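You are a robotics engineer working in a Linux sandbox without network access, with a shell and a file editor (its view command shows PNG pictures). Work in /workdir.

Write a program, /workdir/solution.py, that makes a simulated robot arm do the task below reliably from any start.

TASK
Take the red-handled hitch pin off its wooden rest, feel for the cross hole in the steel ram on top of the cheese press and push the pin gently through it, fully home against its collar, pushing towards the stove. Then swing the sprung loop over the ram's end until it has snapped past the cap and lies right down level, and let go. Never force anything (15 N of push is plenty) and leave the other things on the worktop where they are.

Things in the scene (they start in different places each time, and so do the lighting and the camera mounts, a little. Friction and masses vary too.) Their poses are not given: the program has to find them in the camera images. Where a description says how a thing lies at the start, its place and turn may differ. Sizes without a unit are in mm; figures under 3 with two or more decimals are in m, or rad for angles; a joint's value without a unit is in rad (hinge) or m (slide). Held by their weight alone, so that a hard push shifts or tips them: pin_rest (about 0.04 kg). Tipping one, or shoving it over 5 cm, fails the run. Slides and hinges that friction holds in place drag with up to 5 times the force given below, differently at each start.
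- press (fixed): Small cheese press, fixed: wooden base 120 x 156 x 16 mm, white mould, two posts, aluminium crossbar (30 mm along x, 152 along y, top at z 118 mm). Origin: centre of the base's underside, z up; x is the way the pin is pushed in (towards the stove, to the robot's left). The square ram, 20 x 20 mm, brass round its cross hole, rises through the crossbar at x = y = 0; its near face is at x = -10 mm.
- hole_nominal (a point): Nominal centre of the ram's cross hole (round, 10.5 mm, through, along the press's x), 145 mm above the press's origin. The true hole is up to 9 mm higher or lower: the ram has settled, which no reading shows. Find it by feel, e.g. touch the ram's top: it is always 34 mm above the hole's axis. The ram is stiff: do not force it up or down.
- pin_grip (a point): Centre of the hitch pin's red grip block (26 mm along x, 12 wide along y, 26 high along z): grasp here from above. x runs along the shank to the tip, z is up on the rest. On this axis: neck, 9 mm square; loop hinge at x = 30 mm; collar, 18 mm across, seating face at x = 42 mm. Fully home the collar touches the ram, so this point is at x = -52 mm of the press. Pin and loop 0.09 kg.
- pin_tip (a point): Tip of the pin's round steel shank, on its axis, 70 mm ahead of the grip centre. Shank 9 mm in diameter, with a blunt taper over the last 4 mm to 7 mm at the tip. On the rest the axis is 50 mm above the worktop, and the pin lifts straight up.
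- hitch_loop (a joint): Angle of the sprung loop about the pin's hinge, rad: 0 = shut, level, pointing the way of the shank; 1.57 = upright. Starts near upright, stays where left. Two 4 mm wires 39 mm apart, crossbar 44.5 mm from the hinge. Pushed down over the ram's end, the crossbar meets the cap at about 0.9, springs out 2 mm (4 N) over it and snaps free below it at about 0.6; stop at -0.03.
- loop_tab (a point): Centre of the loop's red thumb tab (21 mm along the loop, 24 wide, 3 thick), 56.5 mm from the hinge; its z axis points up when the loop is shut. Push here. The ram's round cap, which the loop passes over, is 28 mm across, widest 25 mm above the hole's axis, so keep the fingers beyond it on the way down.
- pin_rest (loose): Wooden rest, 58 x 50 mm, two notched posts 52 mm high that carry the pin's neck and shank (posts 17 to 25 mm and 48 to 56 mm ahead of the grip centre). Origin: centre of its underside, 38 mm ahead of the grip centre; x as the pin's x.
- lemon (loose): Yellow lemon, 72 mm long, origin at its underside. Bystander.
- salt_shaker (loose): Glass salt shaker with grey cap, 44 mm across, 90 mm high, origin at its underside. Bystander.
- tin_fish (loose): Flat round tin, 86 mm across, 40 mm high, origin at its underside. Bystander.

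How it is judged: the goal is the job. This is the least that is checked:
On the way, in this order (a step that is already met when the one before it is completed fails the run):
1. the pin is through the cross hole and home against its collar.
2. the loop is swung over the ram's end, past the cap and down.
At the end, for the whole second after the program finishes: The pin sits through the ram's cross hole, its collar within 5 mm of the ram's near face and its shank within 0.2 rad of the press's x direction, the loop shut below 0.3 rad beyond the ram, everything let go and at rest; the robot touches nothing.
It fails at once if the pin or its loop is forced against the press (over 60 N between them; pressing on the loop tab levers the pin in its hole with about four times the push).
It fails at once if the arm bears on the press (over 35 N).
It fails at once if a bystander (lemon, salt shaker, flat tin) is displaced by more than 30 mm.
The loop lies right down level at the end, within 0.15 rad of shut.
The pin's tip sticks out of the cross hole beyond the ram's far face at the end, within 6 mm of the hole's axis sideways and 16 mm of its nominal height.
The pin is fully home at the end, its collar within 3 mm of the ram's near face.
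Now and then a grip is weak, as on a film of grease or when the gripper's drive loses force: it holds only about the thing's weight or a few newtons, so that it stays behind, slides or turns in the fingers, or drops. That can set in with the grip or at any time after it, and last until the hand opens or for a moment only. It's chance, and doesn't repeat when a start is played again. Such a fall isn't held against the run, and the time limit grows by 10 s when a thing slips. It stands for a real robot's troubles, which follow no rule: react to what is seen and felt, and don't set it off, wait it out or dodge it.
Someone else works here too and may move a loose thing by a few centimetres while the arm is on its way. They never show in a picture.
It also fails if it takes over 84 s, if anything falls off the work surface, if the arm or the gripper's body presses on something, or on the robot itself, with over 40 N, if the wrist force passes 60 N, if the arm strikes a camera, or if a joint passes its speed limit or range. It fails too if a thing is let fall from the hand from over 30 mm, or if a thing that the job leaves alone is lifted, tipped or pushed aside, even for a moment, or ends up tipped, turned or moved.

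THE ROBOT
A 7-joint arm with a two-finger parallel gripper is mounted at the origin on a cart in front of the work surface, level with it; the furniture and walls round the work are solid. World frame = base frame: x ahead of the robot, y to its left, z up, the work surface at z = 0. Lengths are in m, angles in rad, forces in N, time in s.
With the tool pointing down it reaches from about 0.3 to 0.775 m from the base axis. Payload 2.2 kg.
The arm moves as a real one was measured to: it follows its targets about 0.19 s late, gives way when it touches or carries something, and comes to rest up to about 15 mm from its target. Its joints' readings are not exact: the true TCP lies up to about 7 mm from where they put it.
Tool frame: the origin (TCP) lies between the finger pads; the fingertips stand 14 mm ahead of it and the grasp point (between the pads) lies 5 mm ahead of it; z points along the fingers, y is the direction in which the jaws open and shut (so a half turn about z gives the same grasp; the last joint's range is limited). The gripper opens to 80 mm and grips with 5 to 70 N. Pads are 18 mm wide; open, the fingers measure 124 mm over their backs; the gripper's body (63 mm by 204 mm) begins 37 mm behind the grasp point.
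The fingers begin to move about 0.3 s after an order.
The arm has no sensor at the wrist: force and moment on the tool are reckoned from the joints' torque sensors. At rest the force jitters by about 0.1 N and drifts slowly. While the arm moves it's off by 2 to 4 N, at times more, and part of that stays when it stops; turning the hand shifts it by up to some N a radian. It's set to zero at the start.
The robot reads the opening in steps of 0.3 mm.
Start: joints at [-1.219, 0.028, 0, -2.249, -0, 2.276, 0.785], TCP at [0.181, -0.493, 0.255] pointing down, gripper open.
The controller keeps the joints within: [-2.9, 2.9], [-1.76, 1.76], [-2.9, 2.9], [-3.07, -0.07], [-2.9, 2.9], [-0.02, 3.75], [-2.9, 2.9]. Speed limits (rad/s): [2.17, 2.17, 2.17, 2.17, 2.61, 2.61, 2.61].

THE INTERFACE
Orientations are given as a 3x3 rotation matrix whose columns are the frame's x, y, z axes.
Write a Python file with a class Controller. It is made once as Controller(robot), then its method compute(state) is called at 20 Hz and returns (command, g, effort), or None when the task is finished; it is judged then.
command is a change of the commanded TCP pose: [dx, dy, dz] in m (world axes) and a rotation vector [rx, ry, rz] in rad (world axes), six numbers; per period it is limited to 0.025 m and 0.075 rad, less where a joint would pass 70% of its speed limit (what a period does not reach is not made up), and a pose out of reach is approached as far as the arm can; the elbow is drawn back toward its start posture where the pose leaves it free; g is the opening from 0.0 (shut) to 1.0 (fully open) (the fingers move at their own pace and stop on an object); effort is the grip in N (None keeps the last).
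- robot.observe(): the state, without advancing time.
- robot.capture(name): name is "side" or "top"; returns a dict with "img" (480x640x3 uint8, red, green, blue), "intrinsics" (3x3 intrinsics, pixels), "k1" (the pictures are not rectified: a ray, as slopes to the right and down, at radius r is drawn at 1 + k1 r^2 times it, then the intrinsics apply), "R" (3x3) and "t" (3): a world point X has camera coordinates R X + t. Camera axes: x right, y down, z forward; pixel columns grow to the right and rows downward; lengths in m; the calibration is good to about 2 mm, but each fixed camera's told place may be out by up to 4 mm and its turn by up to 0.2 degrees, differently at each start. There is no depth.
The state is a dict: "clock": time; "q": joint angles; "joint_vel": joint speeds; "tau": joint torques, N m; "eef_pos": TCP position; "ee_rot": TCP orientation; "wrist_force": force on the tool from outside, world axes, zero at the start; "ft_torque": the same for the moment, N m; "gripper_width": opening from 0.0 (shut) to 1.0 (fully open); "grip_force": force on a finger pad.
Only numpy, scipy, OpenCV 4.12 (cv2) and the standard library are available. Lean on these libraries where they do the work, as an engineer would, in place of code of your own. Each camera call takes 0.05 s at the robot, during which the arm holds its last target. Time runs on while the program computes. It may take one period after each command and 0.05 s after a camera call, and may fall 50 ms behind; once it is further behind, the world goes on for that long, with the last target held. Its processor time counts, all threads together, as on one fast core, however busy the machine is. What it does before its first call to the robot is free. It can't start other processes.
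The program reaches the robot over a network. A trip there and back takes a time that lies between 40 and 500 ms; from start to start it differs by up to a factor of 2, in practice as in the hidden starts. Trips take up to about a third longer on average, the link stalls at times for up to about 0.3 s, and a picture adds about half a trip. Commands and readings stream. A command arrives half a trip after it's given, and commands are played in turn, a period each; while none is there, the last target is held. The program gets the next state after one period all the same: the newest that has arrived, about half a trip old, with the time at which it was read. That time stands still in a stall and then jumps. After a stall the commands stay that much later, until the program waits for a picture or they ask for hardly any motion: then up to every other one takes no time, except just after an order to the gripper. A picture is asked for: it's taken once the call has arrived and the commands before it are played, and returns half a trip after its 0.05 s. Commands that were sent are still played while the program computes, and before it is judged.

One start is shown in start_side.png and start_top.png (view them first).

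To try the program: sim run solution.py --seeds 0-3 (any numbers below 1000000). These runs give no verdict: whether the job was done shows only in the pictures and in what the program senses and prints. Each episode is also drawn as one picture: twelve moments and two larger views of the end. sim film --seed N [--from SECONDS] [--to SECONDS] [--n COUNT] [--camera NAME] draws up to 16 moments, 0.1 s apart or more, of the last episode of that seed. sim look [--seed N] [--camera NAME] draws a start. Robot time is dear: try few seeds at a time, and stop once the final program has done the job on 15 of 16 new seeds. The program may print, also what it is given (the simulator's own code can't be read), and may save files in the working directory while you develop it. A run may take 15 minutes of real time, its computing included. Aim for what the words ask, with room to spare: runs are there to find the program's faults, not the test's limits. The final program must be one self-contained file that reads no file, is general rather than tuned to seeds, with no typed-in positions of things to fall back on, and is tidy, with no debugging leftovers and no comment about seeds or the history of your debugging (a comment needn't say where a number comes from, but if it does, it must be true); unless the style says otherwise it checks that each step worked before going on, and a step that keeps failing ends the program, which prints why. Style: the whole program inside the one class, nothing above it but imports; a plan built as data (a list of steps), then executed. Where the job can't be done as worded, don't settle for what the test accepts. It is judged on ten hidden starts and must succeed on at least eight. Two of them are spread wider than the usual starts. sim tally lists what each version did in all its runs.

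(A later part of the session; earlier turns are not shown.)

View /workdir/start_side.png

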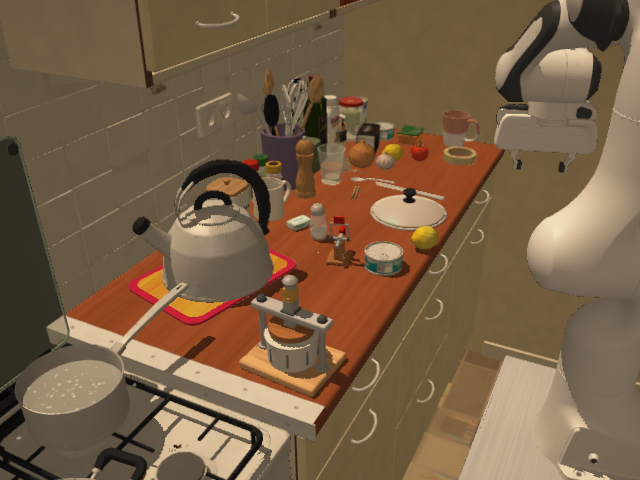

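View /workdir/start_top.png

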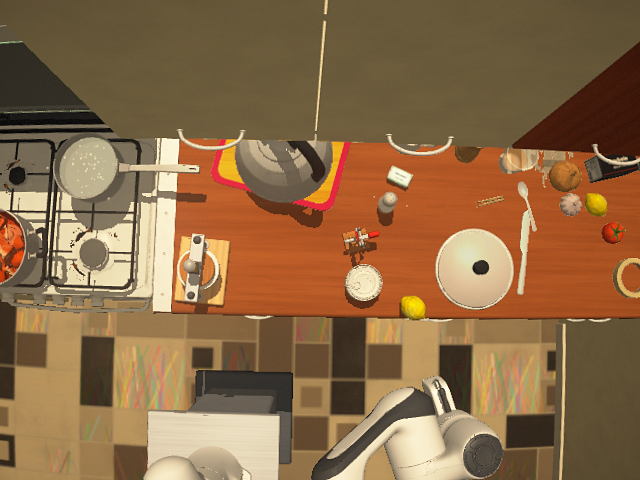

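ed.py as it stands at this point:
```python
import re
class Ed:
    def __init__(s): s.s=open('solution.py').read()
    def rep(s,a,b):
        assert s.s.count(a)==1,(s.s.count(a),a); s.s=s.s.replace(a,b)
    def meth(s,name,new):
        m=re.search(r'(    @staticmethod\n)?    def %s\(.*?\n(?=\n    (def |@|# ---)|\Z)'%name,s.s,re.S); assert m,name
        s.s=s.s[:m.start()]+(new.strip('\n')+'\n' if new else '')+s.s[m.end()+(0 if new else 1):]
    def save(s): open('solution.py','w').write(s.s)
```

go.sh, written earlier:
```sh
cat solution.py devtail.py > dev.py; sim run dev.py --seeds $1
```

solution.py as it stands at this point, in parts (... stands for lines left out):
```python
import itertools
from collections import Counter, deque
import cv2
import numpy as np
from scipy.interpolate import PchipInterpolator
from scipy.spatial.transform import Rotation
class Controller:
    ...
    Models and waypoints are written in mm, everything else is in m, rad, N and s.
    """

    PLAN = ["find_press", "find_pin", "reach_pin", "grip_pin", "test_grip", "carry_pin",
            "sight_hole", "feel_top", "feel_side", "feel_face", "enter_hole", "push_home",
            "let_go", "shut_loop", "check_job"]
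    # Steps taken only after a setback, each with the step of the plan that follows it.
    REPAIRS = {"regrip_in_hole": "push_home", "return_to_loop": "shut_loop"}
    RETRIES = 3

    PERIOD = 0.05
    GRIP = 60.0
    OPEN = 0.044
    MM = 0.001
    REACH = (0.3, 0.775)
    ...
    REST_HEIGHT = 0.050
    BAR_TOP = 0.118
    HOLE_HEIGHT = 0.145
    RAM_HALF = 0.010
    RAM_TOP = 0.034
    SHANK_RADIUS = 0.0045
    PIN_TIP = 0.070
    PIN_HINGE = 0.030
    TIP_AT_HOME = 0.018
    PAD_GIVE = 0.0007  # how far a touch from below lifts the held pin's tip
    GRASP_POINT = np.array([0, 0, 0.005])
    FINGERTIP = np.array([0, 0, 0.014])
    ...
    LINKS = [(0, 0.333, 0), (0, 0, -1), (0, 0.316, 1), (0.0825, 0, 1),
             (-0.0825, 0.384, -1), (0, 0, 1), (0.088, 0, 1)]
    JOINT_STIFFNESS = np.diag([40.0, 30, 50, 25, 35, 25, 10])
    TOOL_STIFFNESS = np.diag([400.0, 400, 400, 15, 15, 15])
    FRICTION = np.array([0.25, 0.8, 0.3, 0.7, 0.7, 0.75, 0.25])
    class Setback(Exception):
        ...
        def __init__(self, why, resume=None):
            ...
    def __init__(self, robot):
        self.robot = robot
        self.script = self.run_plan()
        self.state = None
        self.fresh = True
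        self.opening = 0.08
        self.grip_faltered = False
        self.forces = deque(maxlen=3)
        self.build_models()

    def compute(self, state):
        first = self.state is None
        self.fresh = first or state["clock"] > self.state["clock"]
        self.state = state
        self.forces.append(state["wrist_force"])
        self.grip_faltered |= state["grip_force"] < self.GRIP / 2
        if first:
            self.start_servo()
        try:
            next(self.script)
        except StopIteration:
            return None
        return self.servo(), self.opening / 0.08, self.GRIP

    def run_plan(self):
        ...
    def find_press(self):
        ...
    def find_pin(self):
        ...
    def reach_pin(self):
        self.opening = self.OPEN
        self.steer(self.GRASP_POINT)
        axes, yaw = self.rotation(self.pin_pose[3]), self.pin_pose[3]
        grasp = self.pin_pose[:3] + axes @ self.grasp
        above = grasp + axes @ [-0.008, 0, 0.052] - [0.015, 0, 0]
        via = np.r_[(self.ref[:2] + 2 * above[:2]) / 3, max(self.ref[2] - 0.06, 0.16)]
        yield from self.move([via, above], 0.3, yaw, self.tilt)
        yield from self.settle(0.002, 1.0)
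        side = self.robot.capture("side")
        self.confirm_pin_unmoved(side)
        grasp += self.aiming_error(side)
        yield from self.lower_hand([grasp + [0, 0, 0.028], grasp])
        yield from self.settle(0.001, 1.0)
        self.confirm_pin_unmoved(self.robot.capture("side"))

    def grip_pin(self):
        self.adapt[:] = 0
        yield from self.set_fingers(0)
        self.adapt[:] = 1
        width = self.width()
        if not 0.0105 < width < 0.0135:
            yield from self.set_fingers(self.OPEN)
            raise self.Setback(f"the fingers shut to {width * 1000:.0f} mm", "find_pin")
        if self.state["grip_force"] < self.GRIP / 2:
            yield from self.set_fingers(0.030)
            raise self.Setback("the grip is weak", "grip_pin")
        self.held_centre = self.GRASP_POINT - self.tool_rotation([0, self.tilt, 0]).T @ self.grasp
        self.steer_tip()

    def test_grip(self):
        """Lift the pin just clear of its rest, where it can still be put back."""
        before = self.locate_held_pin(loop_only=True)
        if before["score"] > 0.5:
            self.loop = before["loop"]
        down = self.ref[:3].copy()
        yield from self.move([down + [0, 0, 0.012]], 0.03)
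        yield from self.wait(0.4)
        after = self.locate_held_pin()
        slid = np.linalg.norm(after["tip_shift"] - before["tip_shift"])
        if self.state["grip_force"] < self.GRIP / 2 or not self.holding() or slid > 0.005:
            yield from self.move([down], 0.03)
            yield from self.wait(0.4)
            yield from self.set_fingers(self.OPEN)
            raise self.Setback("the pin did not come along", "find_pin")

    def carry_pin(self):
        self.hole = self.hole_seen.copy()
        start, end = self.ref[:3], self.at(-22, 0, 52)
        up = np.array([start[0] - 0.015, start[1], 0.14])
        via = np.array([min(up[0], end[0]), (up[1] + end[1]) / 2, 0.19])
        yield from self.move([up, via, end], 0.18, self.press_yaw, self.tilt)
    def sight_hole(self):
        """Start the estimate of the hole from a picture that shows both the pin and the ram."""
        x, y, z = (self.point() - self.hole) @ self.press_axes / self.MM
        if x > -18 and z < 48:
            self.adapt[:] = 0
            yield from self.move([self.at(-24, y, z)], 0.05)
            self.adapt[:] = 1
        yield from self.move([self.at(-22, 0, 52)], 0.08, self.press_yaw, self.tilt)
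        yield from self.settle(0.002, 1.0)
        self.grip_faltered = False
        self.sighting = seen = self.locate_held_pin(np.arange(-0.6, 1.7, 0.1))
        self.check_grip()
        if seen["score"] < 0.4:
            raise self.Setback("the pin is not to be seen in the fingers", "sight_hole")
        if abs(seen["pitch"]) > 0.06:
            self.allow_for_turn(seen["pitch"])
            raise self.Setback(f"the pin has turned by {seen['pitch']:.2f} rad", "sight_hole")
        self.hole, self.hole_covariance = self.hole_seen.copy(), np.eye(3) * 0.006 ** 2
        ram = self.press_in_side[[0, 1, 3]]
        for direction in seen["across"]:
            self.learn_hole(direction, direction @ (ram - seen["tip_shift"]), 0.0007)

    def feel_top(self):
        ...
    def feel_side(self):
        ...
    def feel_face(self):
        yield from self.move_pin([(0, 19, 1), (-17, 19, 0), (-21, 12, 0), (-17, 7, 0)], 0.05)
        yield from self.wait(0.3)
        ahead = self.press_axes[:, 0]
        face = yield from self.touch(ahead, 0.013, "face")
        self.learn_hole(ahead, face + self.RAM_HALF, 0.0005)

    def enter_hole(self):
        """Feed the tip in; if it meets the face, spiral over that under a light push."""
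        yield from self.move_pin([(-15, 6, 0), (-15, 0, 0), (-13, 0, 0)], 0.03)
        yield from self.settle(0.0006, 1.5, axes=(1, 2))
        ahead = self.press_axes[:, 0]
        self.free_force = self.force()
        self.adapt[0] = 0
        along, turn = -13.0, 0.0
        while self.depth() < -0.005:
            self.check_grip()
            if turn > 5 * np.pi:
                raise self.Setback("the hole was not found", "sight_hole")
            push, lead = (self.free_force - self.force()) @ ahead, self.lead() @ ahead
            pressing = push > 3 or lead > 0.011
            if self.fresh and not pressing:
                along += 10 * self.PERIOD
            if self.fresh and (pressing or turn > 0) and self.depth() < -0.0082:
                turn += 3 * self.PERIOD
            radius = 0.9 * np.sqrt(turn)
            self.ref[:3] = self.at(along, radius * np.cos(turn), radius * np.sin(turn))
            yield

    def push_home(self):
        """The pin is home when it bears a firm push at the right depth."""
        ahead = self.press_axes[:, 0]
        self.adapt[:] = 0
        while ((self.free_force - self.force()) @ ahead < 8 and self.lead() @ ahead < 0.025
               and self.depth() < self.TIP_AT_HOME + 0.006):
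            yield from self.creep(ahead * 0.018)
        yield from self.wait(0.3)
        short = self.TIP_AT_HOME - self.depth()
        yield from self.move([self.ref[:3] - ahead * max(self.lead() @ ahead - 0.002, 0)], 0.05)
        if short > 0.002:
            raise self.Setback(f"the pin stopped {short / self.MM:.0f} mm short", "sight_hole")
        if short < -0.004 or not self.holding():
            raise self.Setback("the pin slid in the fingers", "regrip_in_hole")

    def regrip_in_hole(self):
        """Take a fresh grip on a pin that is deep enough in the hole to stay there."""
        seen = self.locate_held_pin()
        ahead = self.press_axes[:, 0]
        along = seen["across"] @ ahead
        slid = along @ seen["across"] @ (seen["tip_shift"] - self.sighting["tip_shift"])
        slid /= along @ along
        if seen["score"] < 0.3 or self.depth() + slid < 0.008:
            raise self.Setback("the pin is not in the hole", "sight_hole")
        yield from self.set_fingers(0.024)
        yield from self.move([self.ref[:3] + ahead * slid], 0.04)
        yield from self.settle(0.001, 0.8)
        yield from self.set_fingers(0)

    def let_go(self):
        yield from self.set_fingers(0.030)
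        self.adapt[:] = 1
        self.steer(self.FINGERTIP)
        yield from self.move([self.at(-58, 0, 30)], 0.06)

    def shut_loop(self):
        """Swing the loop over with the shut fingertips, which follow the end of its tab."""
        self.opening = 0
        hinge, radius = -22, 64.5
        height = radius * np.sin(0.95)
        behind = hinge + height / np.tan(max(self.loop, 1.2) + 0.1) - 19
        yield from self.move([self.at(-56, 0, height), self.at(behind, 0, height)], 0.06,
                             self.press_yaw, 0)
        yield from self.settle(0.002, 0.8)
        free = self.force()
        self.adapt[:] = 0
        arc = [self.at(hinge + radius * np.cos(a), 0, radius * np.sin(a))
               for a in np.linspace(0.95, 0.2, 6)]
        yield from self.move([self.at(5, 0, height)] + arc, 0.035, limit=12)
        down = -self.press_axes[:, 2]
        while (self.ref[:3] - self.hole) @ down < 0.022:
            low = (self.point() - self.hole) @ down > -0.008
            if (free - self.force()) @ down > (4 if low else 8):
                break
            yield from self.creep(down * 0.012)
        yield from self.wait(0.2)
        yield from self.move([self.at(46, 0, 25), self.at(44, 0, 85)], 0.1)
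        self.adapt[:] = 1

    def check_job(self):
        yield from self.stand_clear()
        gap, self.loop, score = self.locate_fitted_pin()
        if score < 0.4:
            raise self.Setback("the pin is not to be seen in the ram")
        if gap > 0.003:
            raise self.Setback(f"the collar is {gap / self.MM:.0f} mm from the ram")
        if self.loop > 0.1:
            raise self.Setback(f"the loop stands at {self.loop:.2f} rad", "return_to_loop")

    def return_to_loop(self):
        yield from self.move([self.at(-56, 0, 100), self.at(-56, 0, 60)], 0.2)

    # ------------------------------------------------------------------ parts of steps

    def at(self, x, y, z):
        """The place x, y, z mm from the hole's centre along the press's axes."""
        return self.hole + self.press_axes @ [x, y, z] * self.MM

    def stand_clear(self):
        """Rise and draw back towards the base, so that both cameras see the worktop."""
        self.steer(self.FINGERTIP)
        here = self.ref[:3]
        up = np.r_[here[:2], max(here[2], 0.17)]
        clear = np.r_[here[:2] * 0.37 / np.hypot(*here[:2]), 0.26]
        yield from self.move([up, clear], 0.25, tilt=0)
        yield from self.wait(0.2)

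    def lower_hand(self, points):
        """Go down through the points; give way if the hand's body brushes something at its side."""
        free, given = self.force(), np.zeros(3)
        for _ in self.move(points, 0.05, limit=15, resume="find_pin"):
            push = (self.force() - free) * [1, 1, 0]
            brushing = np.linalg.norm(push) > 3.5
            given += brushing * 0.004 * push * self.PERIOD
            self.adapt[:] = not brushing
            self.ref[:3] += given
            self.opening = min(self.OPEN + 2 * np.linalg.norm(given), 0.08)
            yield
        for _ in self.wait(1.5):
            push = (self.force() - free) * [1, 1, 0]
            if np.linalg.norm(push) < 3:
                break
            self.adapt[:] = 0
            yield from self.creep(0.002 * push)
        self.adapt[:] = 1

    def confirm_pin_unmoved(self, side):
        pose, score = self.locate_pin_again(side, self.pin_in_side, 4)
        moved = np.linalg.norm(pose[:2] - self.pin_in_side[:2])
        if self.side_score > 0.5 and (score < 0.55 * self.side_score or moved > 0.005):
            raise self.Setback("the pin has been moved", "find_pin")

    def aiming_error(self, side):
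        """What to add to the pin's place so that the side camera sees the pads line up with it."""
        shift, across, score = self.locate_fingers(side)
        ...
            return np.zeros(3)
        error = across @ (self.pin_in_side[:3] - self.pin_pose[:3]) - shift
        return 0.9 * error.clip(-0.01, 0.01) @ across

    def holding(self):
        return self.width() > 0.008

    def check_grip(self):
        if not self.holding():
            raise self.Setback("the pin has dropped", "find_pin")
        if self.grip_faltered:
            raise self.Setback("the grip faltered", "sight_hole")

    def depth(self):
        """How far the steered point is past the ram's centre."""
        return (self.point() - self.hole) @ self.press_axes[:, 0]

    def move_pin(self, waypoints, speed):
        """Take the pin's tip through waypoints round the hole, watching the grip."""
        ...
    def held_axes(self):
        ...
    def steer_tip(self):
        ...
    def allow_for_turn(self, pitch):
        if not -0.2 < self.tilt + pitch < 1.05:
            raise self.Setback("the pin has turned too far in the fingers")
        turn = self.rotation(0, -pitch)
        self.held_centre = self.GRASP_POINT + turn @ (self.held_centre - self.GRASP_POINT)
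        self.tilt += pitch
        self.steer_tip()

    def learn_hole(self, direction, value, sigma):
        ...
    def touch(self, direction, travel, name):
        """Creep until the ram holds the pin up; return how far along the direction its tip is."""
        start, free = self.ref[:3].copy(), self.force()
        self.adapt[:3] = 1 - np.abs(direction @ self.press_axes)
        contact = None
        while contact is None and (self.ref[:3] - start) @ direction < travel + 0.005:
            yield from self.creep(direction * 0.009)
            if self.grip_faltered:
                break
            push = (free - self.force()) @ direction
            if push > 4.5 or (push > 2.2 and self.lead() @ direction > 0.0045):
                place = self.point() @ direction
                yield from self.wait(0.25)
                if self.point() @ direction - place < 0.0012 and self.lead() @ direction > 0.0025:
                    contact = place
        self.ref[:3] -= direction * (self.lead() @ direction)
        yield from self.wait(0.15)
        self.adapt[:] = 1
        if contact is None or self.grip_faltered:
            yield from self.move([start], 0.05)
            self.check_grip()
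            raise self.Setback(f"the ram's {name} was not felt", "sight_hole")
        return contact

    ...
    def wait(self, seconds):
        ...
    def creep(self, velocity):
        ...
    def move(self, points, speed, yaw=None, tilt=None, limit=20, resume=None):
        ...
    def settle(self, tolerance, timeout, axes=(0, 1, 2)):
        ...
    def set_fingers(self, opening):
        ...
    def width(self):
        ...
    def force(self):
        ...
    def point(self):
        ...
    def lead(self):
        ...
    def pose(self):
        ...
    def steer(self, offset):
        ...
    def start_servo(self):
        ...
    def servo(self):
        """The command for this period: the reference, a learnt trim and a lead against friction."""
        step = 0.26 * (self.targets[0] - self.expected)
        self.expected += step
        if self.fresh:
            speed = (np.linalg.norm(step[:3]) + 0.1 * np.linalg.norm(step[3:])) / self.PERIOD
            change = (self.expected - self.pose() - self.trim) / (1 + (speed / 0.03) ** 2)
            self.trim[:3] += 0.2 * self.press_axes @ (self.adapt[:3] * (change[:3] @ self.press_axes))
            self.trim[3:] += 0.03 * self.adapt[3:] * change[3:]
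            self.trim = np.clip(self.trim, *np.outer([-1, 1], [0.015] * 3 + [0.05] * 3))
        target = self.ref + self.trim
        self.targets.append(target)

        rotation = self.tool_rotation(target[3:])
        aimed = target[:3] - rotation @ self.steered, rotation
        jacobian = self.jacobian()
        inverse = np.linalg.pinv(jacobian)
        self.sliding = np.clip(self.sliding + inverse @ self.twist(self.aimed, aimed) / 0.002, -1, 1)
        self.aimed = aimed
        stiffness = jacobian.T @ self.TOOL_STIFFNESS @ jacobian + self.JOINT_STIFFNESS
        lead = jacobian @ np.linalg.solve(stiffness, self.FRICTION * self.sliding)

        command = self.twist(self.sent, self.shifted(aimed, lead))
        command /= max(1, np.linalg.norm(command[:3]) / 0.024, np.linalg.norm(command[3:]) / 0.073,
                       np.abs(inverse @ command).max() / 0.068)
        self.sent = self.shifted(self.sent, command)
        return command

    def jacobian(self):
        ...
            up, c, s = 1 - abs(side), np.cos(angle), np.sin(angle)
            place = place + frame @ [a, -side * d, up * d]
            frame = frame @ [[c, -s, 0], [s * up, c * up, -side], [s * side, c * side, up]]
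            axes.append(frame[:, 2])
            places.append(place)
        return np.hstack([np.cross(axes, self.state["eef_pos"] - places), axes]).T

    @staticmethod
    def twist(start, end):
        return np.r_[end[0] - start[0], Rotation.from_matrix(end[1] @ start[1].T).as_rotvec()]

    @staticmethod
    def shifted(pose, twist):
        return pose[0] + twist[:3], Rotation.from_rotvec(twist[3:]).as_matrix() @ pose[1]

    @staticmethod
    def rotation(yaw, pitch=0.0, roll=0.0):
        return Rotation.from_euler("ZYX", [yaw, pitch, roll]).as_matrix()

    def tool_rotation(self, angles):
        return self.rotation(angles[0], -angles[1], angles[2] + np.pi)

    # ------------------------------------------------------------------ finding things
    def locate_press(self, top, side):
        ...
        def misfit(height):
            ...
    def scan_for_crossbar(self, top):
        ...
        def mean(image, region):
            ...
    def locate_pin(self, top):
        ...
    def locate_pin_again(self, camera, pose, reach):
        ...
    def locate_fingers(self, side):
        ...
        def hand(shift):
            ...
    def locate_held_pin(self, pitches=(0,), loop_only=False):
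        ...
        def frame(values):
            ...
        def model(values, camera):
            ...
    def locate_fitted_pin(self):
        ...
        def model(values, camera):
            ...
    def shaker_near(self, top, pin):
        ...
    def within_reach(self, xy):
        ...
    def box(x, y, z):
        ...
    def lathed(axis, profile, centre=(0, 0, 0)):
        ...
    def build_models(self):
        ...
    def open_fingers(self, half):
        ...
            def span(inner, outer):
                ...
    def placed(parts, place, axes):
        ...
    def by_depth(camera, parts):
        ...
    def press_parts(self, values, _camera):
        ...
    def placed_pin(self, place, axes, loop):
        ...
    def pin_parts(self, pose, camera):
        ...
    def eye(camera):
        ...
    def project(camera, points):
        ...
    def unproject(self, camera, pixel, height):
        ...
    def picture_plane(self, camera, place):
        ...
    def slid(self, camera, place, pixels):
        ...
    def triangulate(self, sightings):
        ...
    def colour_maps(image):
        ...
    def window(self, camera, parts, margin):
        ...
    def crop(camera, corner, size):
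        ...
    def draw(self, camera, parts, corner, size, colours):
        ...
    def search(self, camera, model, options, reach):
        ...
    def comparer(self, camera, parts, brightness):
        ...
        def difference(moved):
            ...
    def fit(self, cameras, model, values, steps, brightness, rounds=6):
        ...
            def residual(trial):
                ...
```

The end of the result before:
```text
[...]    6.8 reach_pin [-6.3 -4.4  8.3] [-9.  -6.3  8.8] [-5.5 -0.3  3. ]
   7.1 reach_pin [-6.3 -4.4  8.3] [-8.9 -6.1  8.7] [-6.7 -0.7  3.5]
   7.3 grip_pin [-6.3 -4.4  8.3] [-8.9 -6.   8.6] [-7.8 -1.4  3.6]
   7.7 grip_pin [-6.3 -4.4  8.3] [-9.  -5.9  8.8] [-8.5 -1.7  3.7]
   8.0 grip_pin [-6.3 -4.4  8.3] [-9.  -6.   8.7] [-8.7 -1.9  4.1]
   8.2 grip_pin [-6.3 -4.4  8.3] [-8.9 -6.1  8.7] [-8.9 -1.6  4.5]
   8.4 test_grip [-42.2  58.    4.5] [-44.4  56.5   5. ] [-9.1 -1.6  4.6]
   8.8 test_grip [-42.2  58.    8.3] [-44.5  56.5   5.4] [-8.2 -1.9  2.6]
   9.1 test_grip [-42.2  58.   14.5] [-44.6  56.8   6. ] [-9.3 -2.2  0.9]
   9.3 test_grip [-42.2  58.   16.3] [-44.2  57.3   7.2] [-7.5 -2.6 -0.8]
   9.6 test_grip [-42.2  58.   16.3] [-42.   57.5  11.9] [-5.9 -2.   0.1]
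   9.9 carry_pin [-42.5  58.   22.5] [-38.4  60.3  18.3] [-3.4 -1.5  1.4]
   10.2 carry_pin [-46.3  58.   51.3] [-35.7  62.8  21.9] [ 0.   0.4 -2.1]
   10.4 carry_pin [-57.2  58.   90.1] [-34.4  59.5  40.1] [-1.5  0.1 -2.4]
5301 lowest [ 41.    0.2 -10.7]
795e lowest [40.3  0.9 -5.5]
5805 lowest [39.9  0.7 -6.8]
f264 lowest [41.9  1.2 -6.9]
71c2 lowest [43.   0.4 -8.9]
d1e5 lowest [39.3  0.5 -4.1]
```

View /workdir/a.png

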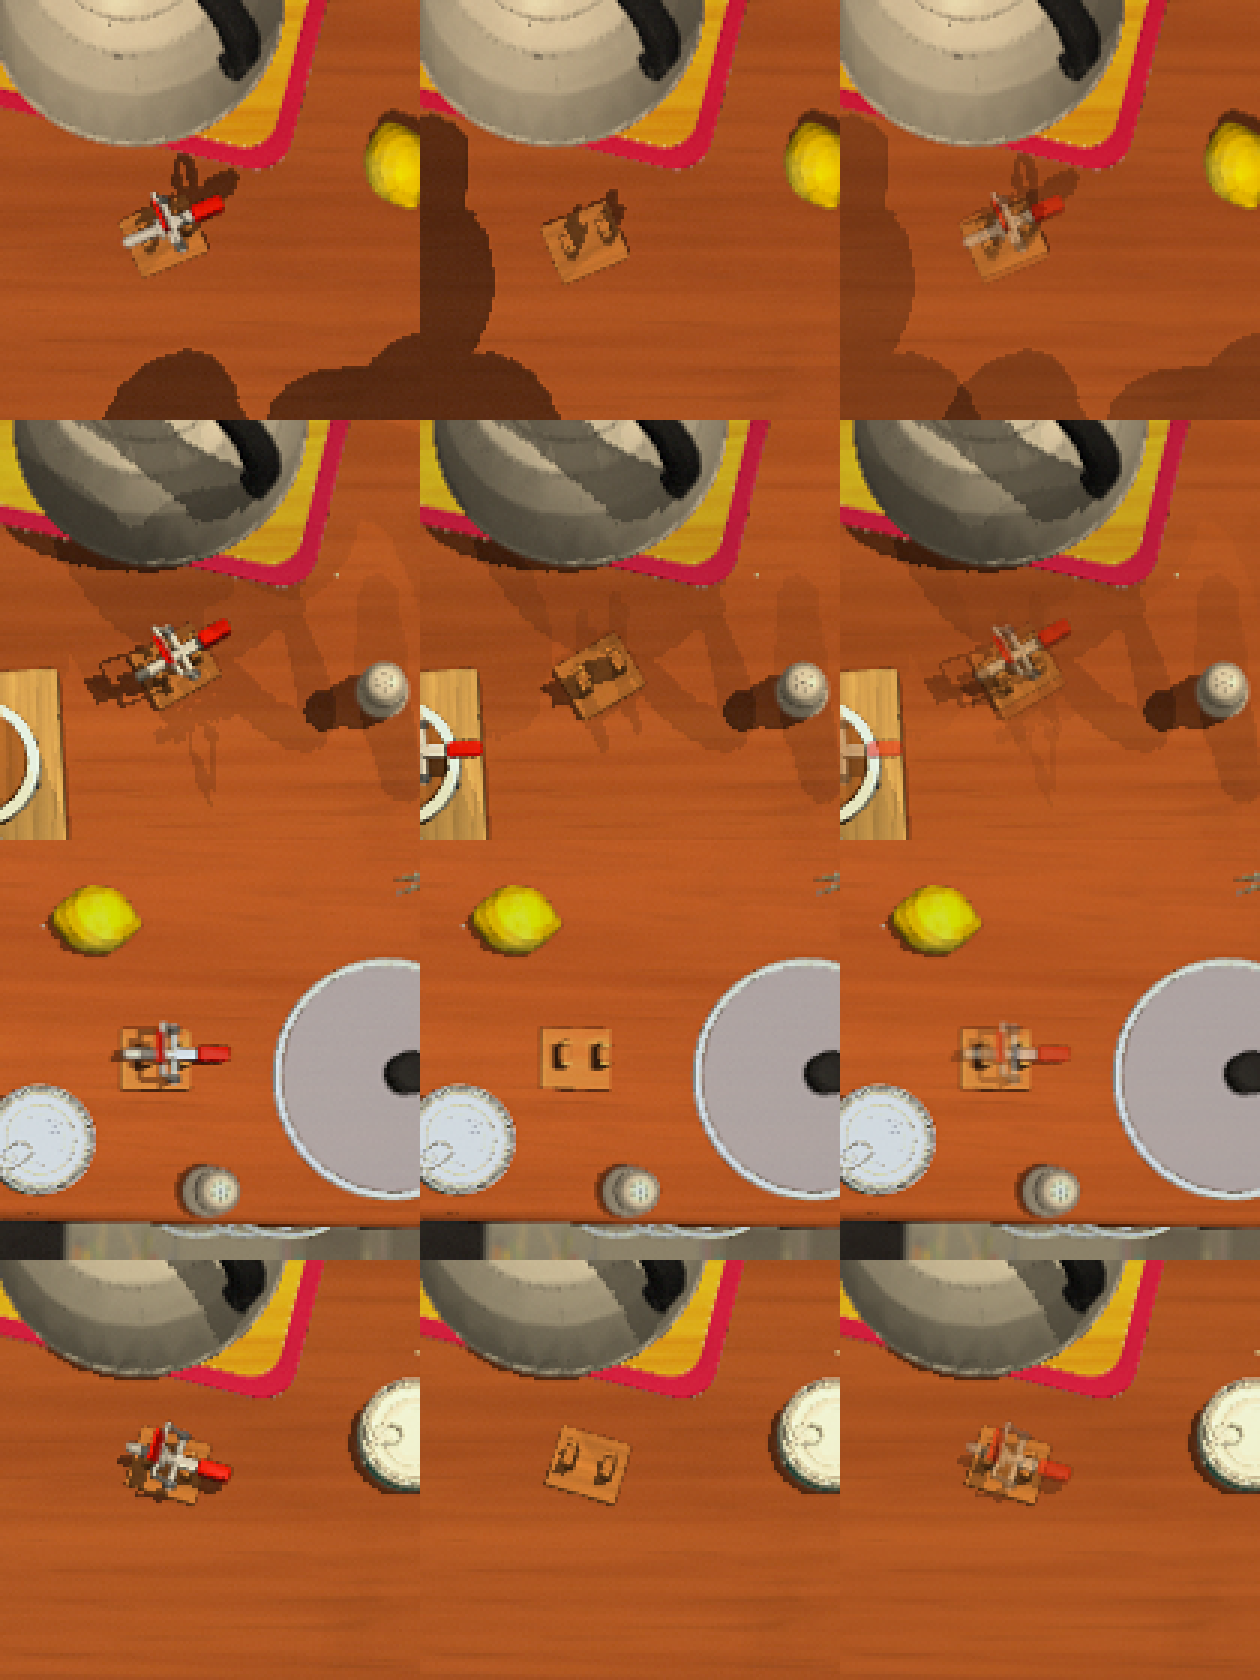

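```bash
cd /workdir; python3 - <<'E'
from ed import Ed
e=Ed()
e.rep('''{"regrip_in_hole": "push_home", "return_to_loop": "shut_loop"}''','''{"put_back": "find_pin", "look_for_dropped_pin": "find_pin",
               "regrip_in_hole": "push_home", "return_to_loop": "shut_loop",
               "reseat_pin": "check_job"}''')
e.rep('''        yield from self.settle(0.001, 1.0)
        self.confirm_pin_unmoved(self.robot''','''        self.confirm_pin_unmoved(self.robot''')
e.meth('lower_hand','''
    def lower_hand(self, points):
        """Go down through the points; give way if the hand's body brushes something at its side."""
        free, given = self.force(), np.zeros(3)
        for _ in itertools.chain(self.move(points, 0.045, limit=15, resume="find_pin"),
                                 self.settle(0.001, 1.0)):
            push = (self.force() - free) * [1, 1, 0]
            if np.linalg.norm(push) > (2.5 if given.any() else 3.5):
                given += 0.003 * push * self.PERIOD
                self.adapt[:] = 0
            self.opening = min(self.OPEN + 2 * np.linalg.norm(given), 0.08)
            yield self.given_way(given)
        if given.any():
            self.trim[:3] += self.lead() + given
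            self.ref[:3] = self.point()
        self.given_way(np.zeros(3))
''')
e.rep('''            yield self.given_way(given)
        if given.any():
            self.trim[:3] += self.lead() + given
            self.ref[:3] = self.point()
        self.given_way(np.zeros(3))
''','''            yield
        if given.any():
            self.trim[:3] += self.lead()
            self.ref[:3] = self.point()
''')
e.rep('''                given += 0.003 * push * self.PERIOD
''','''                step = 0.003 * push * self.PERIOD
                given += step
                self.trim[:3] += step
''')
e.rep('''[0.015] * 3 + [0.05] * 3''','''[0.03] * 3 + [0.05] * 3''')
e.meth('test_grip','''
    def test_grip(self):
        """Lift the pin just clear of its rest, where it can still be put back."""
        self.on_rest = before = self.locate_held_pin(loop_only=True)
        self.tip_on_rest = self.ref[:3].copy()
        visible = before["score"] > 0.5
        if visible:
            self.loop = before["loop"]
        yield from self.move([self.tip_on_rest + [0, 0, 0.012]], 0.03)
        yield from self.wait(0.4)
        slid = np.linalg.norm(self.locate_held_pin()["tip_shift"] - before["tip_shift"])
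        if self.grip_is_weak() or (visible and slid > 0.005):
            yield from self.move([self.tip_on_rest], 0.03)
            yield from self.wait(0.4)
            yield from self.set_fingers(self.OPEN)
            raise self.Setback("the pin did not come along", "find_pin")
''')
e.rep('''if self.state["grip_force"] < self.GRIP / 2:''','''if self.grip_is_weak():''')
e.rep('''|= state["grip_force"] < self.GRIP / 2''','''|= self.grip_is_weak()''')
e.meth('holding','''
    def grip_is_weak(self):
        return self.state["grip_force"] < self.GRIP / 2 or self.width() < 0.008
''')
e.meth('check_grip','''
    def check_grip(self):
        if self.width() < 0.008:
            raise self.Setback("the pin has dropped", "look_for_dropped_pin")
        if self.grip_faltered:
            raise self.Setback("the grip faltered", "sight_hole")
''')
e.rep('''        self.grip_faltered = False
        self.sighting = seen = self.locate_held_pin(np.arange(-0.6, 1.7, 0.1))
        self.check_grip()
        if seen["score"] < 0.4:
            raise self.Setback("the pin is not to be seen in the fingers", "sight_hole")
        if abs(seen["pitch"]) > 0.06:
            self.allow_for_turn(seen["pitch"])
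            raise self.Setback(f"the pin has turned by {seen['pitch']:.2f} rad", "sight_hole")
''','''        self.grip_faltered = False
        self.check_grip()
        self.sighting = seen = self.locate_held_pin(np.arange(-0.6, 1.7, 0.1))
        if seen["score"] < 0.3:
            raise self.Setback("the pin is not to be seen in the fingers", "sight_hole")
        turned = abs(seen["pitch"]) > 0.06
        if turned:
            self.allow_for_turn(seen["pitch"])
        # A tip that points up has given way to a light touch.
        if self.grip_is_weak() or seen["pitch"] < -0.15:
            raise self.Setback("the grip stays weak", "put_back")
        if turned:
            raise self.Setback(f"the pin has turned by {seen['pitch']:.2f} rad", "sight_hole")
''')
e.rep("-0.2 < self.tilt + pitch","-0.45 < self.tilt + pitch")
e.rep('''if short < -0.004 or not self.holding():''','''if short < -0.004:''')
e.rep('''        while contact is None and (self.ref[:3] - start) @ direction < travel + 0.005:
            yield from self.creep(direction * 0.009)
            if self.grip_faltered:
                break
''','''        while (contact is None and not self.grip_faltered and self.lead() @ direction < 0.018
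               and (self.point() - start) @ direction < travel):
            yield from self.creep(direction * 0.009)
''')
e.rep('''        yield from self.wait(0.3)
        ahead = self.press_axes[:, 0]
        face''','''        yield from self.settle(0.003, 0.6)
        ahead = self.press_axes[:, 0]
        face''')
e.meth('shut_loop','''
    def shut_loop(self):
        """Swing the loop over with the shut fingertips.

        They grip the tab, so on the way down they must gain on its end, which draws the pin home;
        lagging behind it would push the pin back out.
        """
        self.opening = 0
        height = 52
        behind = -41 + height / np.tan(max(self.loop, 1.2) + 0.1)
        yield from self.move([self.at(-56, 0, height), self.at(behind, 0, height)], 0.06,
                             self.press_yaw, 0)
        yield from self.settle(0.002, 0.8)
        free = self.force()
        self.adapt[:] = 0
        arc = [(5, height), (15, 47), (22, 41), (28, 33), (31.5, 23), (33, 12)]
        yield from self.move([self.at(x, 0, z) for x, z in arc], 0.035, limit=14)
        ahead, _, up = self.press_axes.T
        while (self.ref[:3] - self.hole) @ up > -0.024:
            low = (self.point() - self.hole) @ up < 0.005
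            if (self.force() - free) @ up > (4 if low else 8):
                break
            gaining = (self.ref[:3] - self.hole) @ ahead < 0.040
            yield from self.creep(0.006 * gaining * ahead - 0.014 * up)
        yield from self.move([self.ref[:3] + 0.004 * ahead], 0.015)
        yield from self.move([self.at(47, 0, 25), self.at(44, 0, 85)], 0.1)
        self.adapt[:] = 1
''')
a=e.s.index("    def regrip_in_hole"); b=e.s.index("    def let_go"); e.s=e.s[:a]+e.s[b:]
e.meth('check_job','''
    def check_job(self):
        yield from self.stand_clear()
        gap, self.loop, score = self.locate_fitted_pin()
        if score < 0.4:
            raise self.Setback("the pin is not to be seen in the ram")
        if self.loop > 0.1:
            raise self.Setback(f"the loop stands at {self.loop:.2f} rad", "return_to_loop")
        if gap > (0.003 if self.reseated else 0.0018):
            raise self.Setback(f"the collar is {gap / self.MM:.1f} mm from the ram", "reseat_pin")

    # ------------------------------------------------------------------ the repairs

    def put_back(self):
        """Lay the pin on its rest again, so that it can be gripped afresh."""
        above = self.tip_on_rest + [0, 0, 0.02]
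        over = np.array([above[0] - 0.015, above[1], 0.15])
        yield from self.move([self.at(-60, 0, 52), over, above], 0.12, self.pin_pose[3], self.tilt)
        yield from self.settle(0.001, 1.2)
        self.grip_faltered = False
        self.check_grip()
        seen = self.locate_held_pin(np.arange(-0.6, 1.7, 0.1))
        if abs(seen["pitch"]) > 0.25:
            raise self.Setback("the pin hangs from a weak grip")
        slid = self.slide(seen, self.on_rest, self.rotation(self.pin_pose[3])[:, [0, 2]])
        yield from self.move([self.tip_on_rest - slid], 0.02)
        yield from self.settle(0.001, 0.6)
        yield from self.set_fingers(self.OPEN)

    def look_for_dropped_pin(self):
        self.opening = self.OPEN
        yield from self.stand_clear()
        self.pictures = self.robot.capture("top"), self.robot.capture("side")
        pose = self.locate_pin(self.pictures[0])
        if pose is None or np.linalg.norm(pose[:2] - self.pin_pose[:2]) > 0.02:
            raise self.Setback("the pin has fallen where it can't be gripped upright")

    def regrip_in_hole(self):
        """Take a fresh grip on a pin that is deep enough in the hole to stay there."""
        ahead = self.press_axes[:, 0]
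        seen = self.locate_held_pin()
        slid = self.slide(seen, self.sighting, self.press_axes[:, :1])
        if seen["score"] < 0.3 or self.depth() + slid @ ahead < 0.008:
            raise self.Setback("the pin is not in the hole", "sight_hole")
        self.adapt[:] = 0
        yield from self.set_fingers(0.024)
        yield from self.move([self.point() + slid], 0.04)
        yield from self.wait(0.4)
        yield from self.set_fingers(0)
        self.depth_tolerance = 0.004
''')
e.rep('''        yield from self.move([self.at(-56, 0, 100), self.at(-56, 0, 60)], 0.2)
''','''        yield from self.move([self.at(-56, 0, 100), self.at(-56, 0, 60)], 0.2)

    def reseat_pin(self):
        """Push on the back of the grip block with the shut fingertips."""
        yield from self.move([self.at(-92, 0, 80), self.at(-92, 0, 40)], 0.2)
        yield from self.move([self.at(-92, 0, -6)], 0.06, limit=10)
        yield from self.settle(0.002, 0.6)
        ahead, free = self.press_axes[:, 0], self.force()
        self.adapt[:] = 0
        while (free - self.force()) @ ahead < 6 and self.lead() @ ahead < 0.02 and self.depth() < -0.06:
            yield from self.creep(ahead * 0.018)
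        yield from self.wait(0.2)
        yield from self.move([self.at(-88, 0, -6), self.at(-88, 0, 60)], 0.08)
        self.adapt[:] = 1
        self.reseated = True
''')
e.rep("        self.grip_faltered = False\n        self.forces","        self.grip_faltered = self.reseated = False\n        self.forces")
e.rep('''        if short > 0.002:''','''        if short > self.depth_tolerance:''')
e.rep('''        if short < -0.004:''','''        if short < -0.002 - self.depth_tolerance:''')
e.rep('''self.depth() < self.TIP_AT_HOME + 0.006''','''self.depth() < self.TIP_AT_HOME + self.depth_tolerance + 0.003''')
e.rep('''        self.learn_hole(ahead, face + self.RAM_HALF, 0.0005)
''','''        self.learn_hole(ahead, face + self.RAM_HALF, 0.0005)
        self.depth_tolerance = 0.002
''')
e.rep('''    def depth(self):''','''    @staticmethod
    def slide(seen, earlier, directions):
        """The least shift along the given columns that explains how the tip has moved in the hand."""
        moved = seen["across"] @ (seen["tip_shift"] - earlier["tip_shift"])
        return directions @ np.linalg.lstsq(seen["across"] @ directions, moved, rcond=0.3)[0]

    def depth(self):''')
e.rep('''        up = np.r_[here[:2], max(here[2], 0.17)]
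        clear = np.r_[here[:2] * 0.37 / np.hypot(*here[:2]), 0.26]
        yield from self.move([up, clear], 0.25, tilt=0)
''','''        up = here + [0, 0, 0.03]
        radius = np.hypot(*here[:2])
        over = np.r_[here[:2] * (1 - 0.025 / radius), max(up[2], 0.17)]
        clear = np.r_[here[:2] * max(radius - 0.2, 0.32) / radius, 0.26]
        yield from self.move([up, over, clear], 0.25, tilt=0)
''')
e.save()
E
sh go.sh 201,207 | grep -v drawn
```

```text
seed 201: ran (42.89 s, 0.77 s of it while the program computed)
  peaks (forces smoothed over 0.04 s; joint_speed as a share of its limit): {'wrist_N': 8.73, 'joint_speed': 0.41}
  printed:
    log 15544_cd2a
     again [2.3 2.2] 0.75; press [0.568 0.019 0.15 ] 1.632 pin [ 0.522 -0.467  1.59   1.212] side 0.75 tilt 0.0 [-0.002  0.     0.009]
     again [-0.2  0.3] 0.77; fingers [-6.5  6.1] 1.03; aim [-3.6  3.5  4.6]; again [-0.2  0.2] 0.77; test_grip held [-6.   5.8] pitch 0.000 loop 1.21 score 0.78
     test_grip held [-6.3  5.1] pitch -0.012 loop 1.21 score 0.81
     sight_hole held [-3.2  4.9] pitch -0.016 loop 1.21 score 0.89
     feel_top innov -1.3; feel_side innov 0.6; feel_face innov 1.5; enter_hole [-4.9  0.1 -0.1] push_home [18.1 -0.  -0.5] fitted [ 0.649 -0.066  0.89 ]
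    The pin is home and its loop is shut.
    find_p@0.0 find_p@0.7 reach_@0.8 grip_p@6.6 test_g@7.8 carry_@9.0 sight_@12.3 feel_t@13.3 feel_s@16.9 feel_f@20.6 enter_@24.4 push_h@26.6 let_go@29.5 shut_l@31.0 check_@39.6
seed 207: ran (42.42 s, 0.73 s of it while the program computed)
  peaks (forces smoothed over 0.04 s; joint_speed as a share of its limit): {'wrist_N': 10.98, 'joint_speed': 0.38}
  printed:
    log 15544_b297
     again [3.6 5.6] 0.61; press [ 0.498 -0.014  0.152] 1.625 pin [ 0.599 -0.198  2.092  1.355] side 0.61 tilt 0.05 [-0.002  0.     0.004]
     again [-0.1  0.2] 0.6; fingers [-4.3  6.6] 1.13; aim [-2.3  1.3  4.3]; again [-0.7  1.1] 0.6; test_grip held [-4.4  6.6] pitch 0.000 loop 1.34 score 0.73
     test_grip held [-4.9  7. ] pitch -0.021 loop 1.34 score 0.73
     sight_hole held [-0.5  6.6] pitch -0.015 loop 1.34 score 0.86
     feel_top innov 0.9; feel_side innov -0.1; feel_face innov 0.8; enter_hole [-4.7  0.1 -0.5] push_home [18.1 -0.1 -0.2] fitted [ 0.589 -0.025  0.912]
    The pin is home and its loop is shut.
    find_p@0.0 find_p@0.7 reach_@0.8 grip_p@7.5 test_g@8.7 carry_@9.9 sight_@11.6 feel_t@11.9 feel_s@15.4 feel_f@19.1 enter_@22.4 push_h@24.7 let_go@28.1 shut_l@29.7 check_@39.1
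2 run
```

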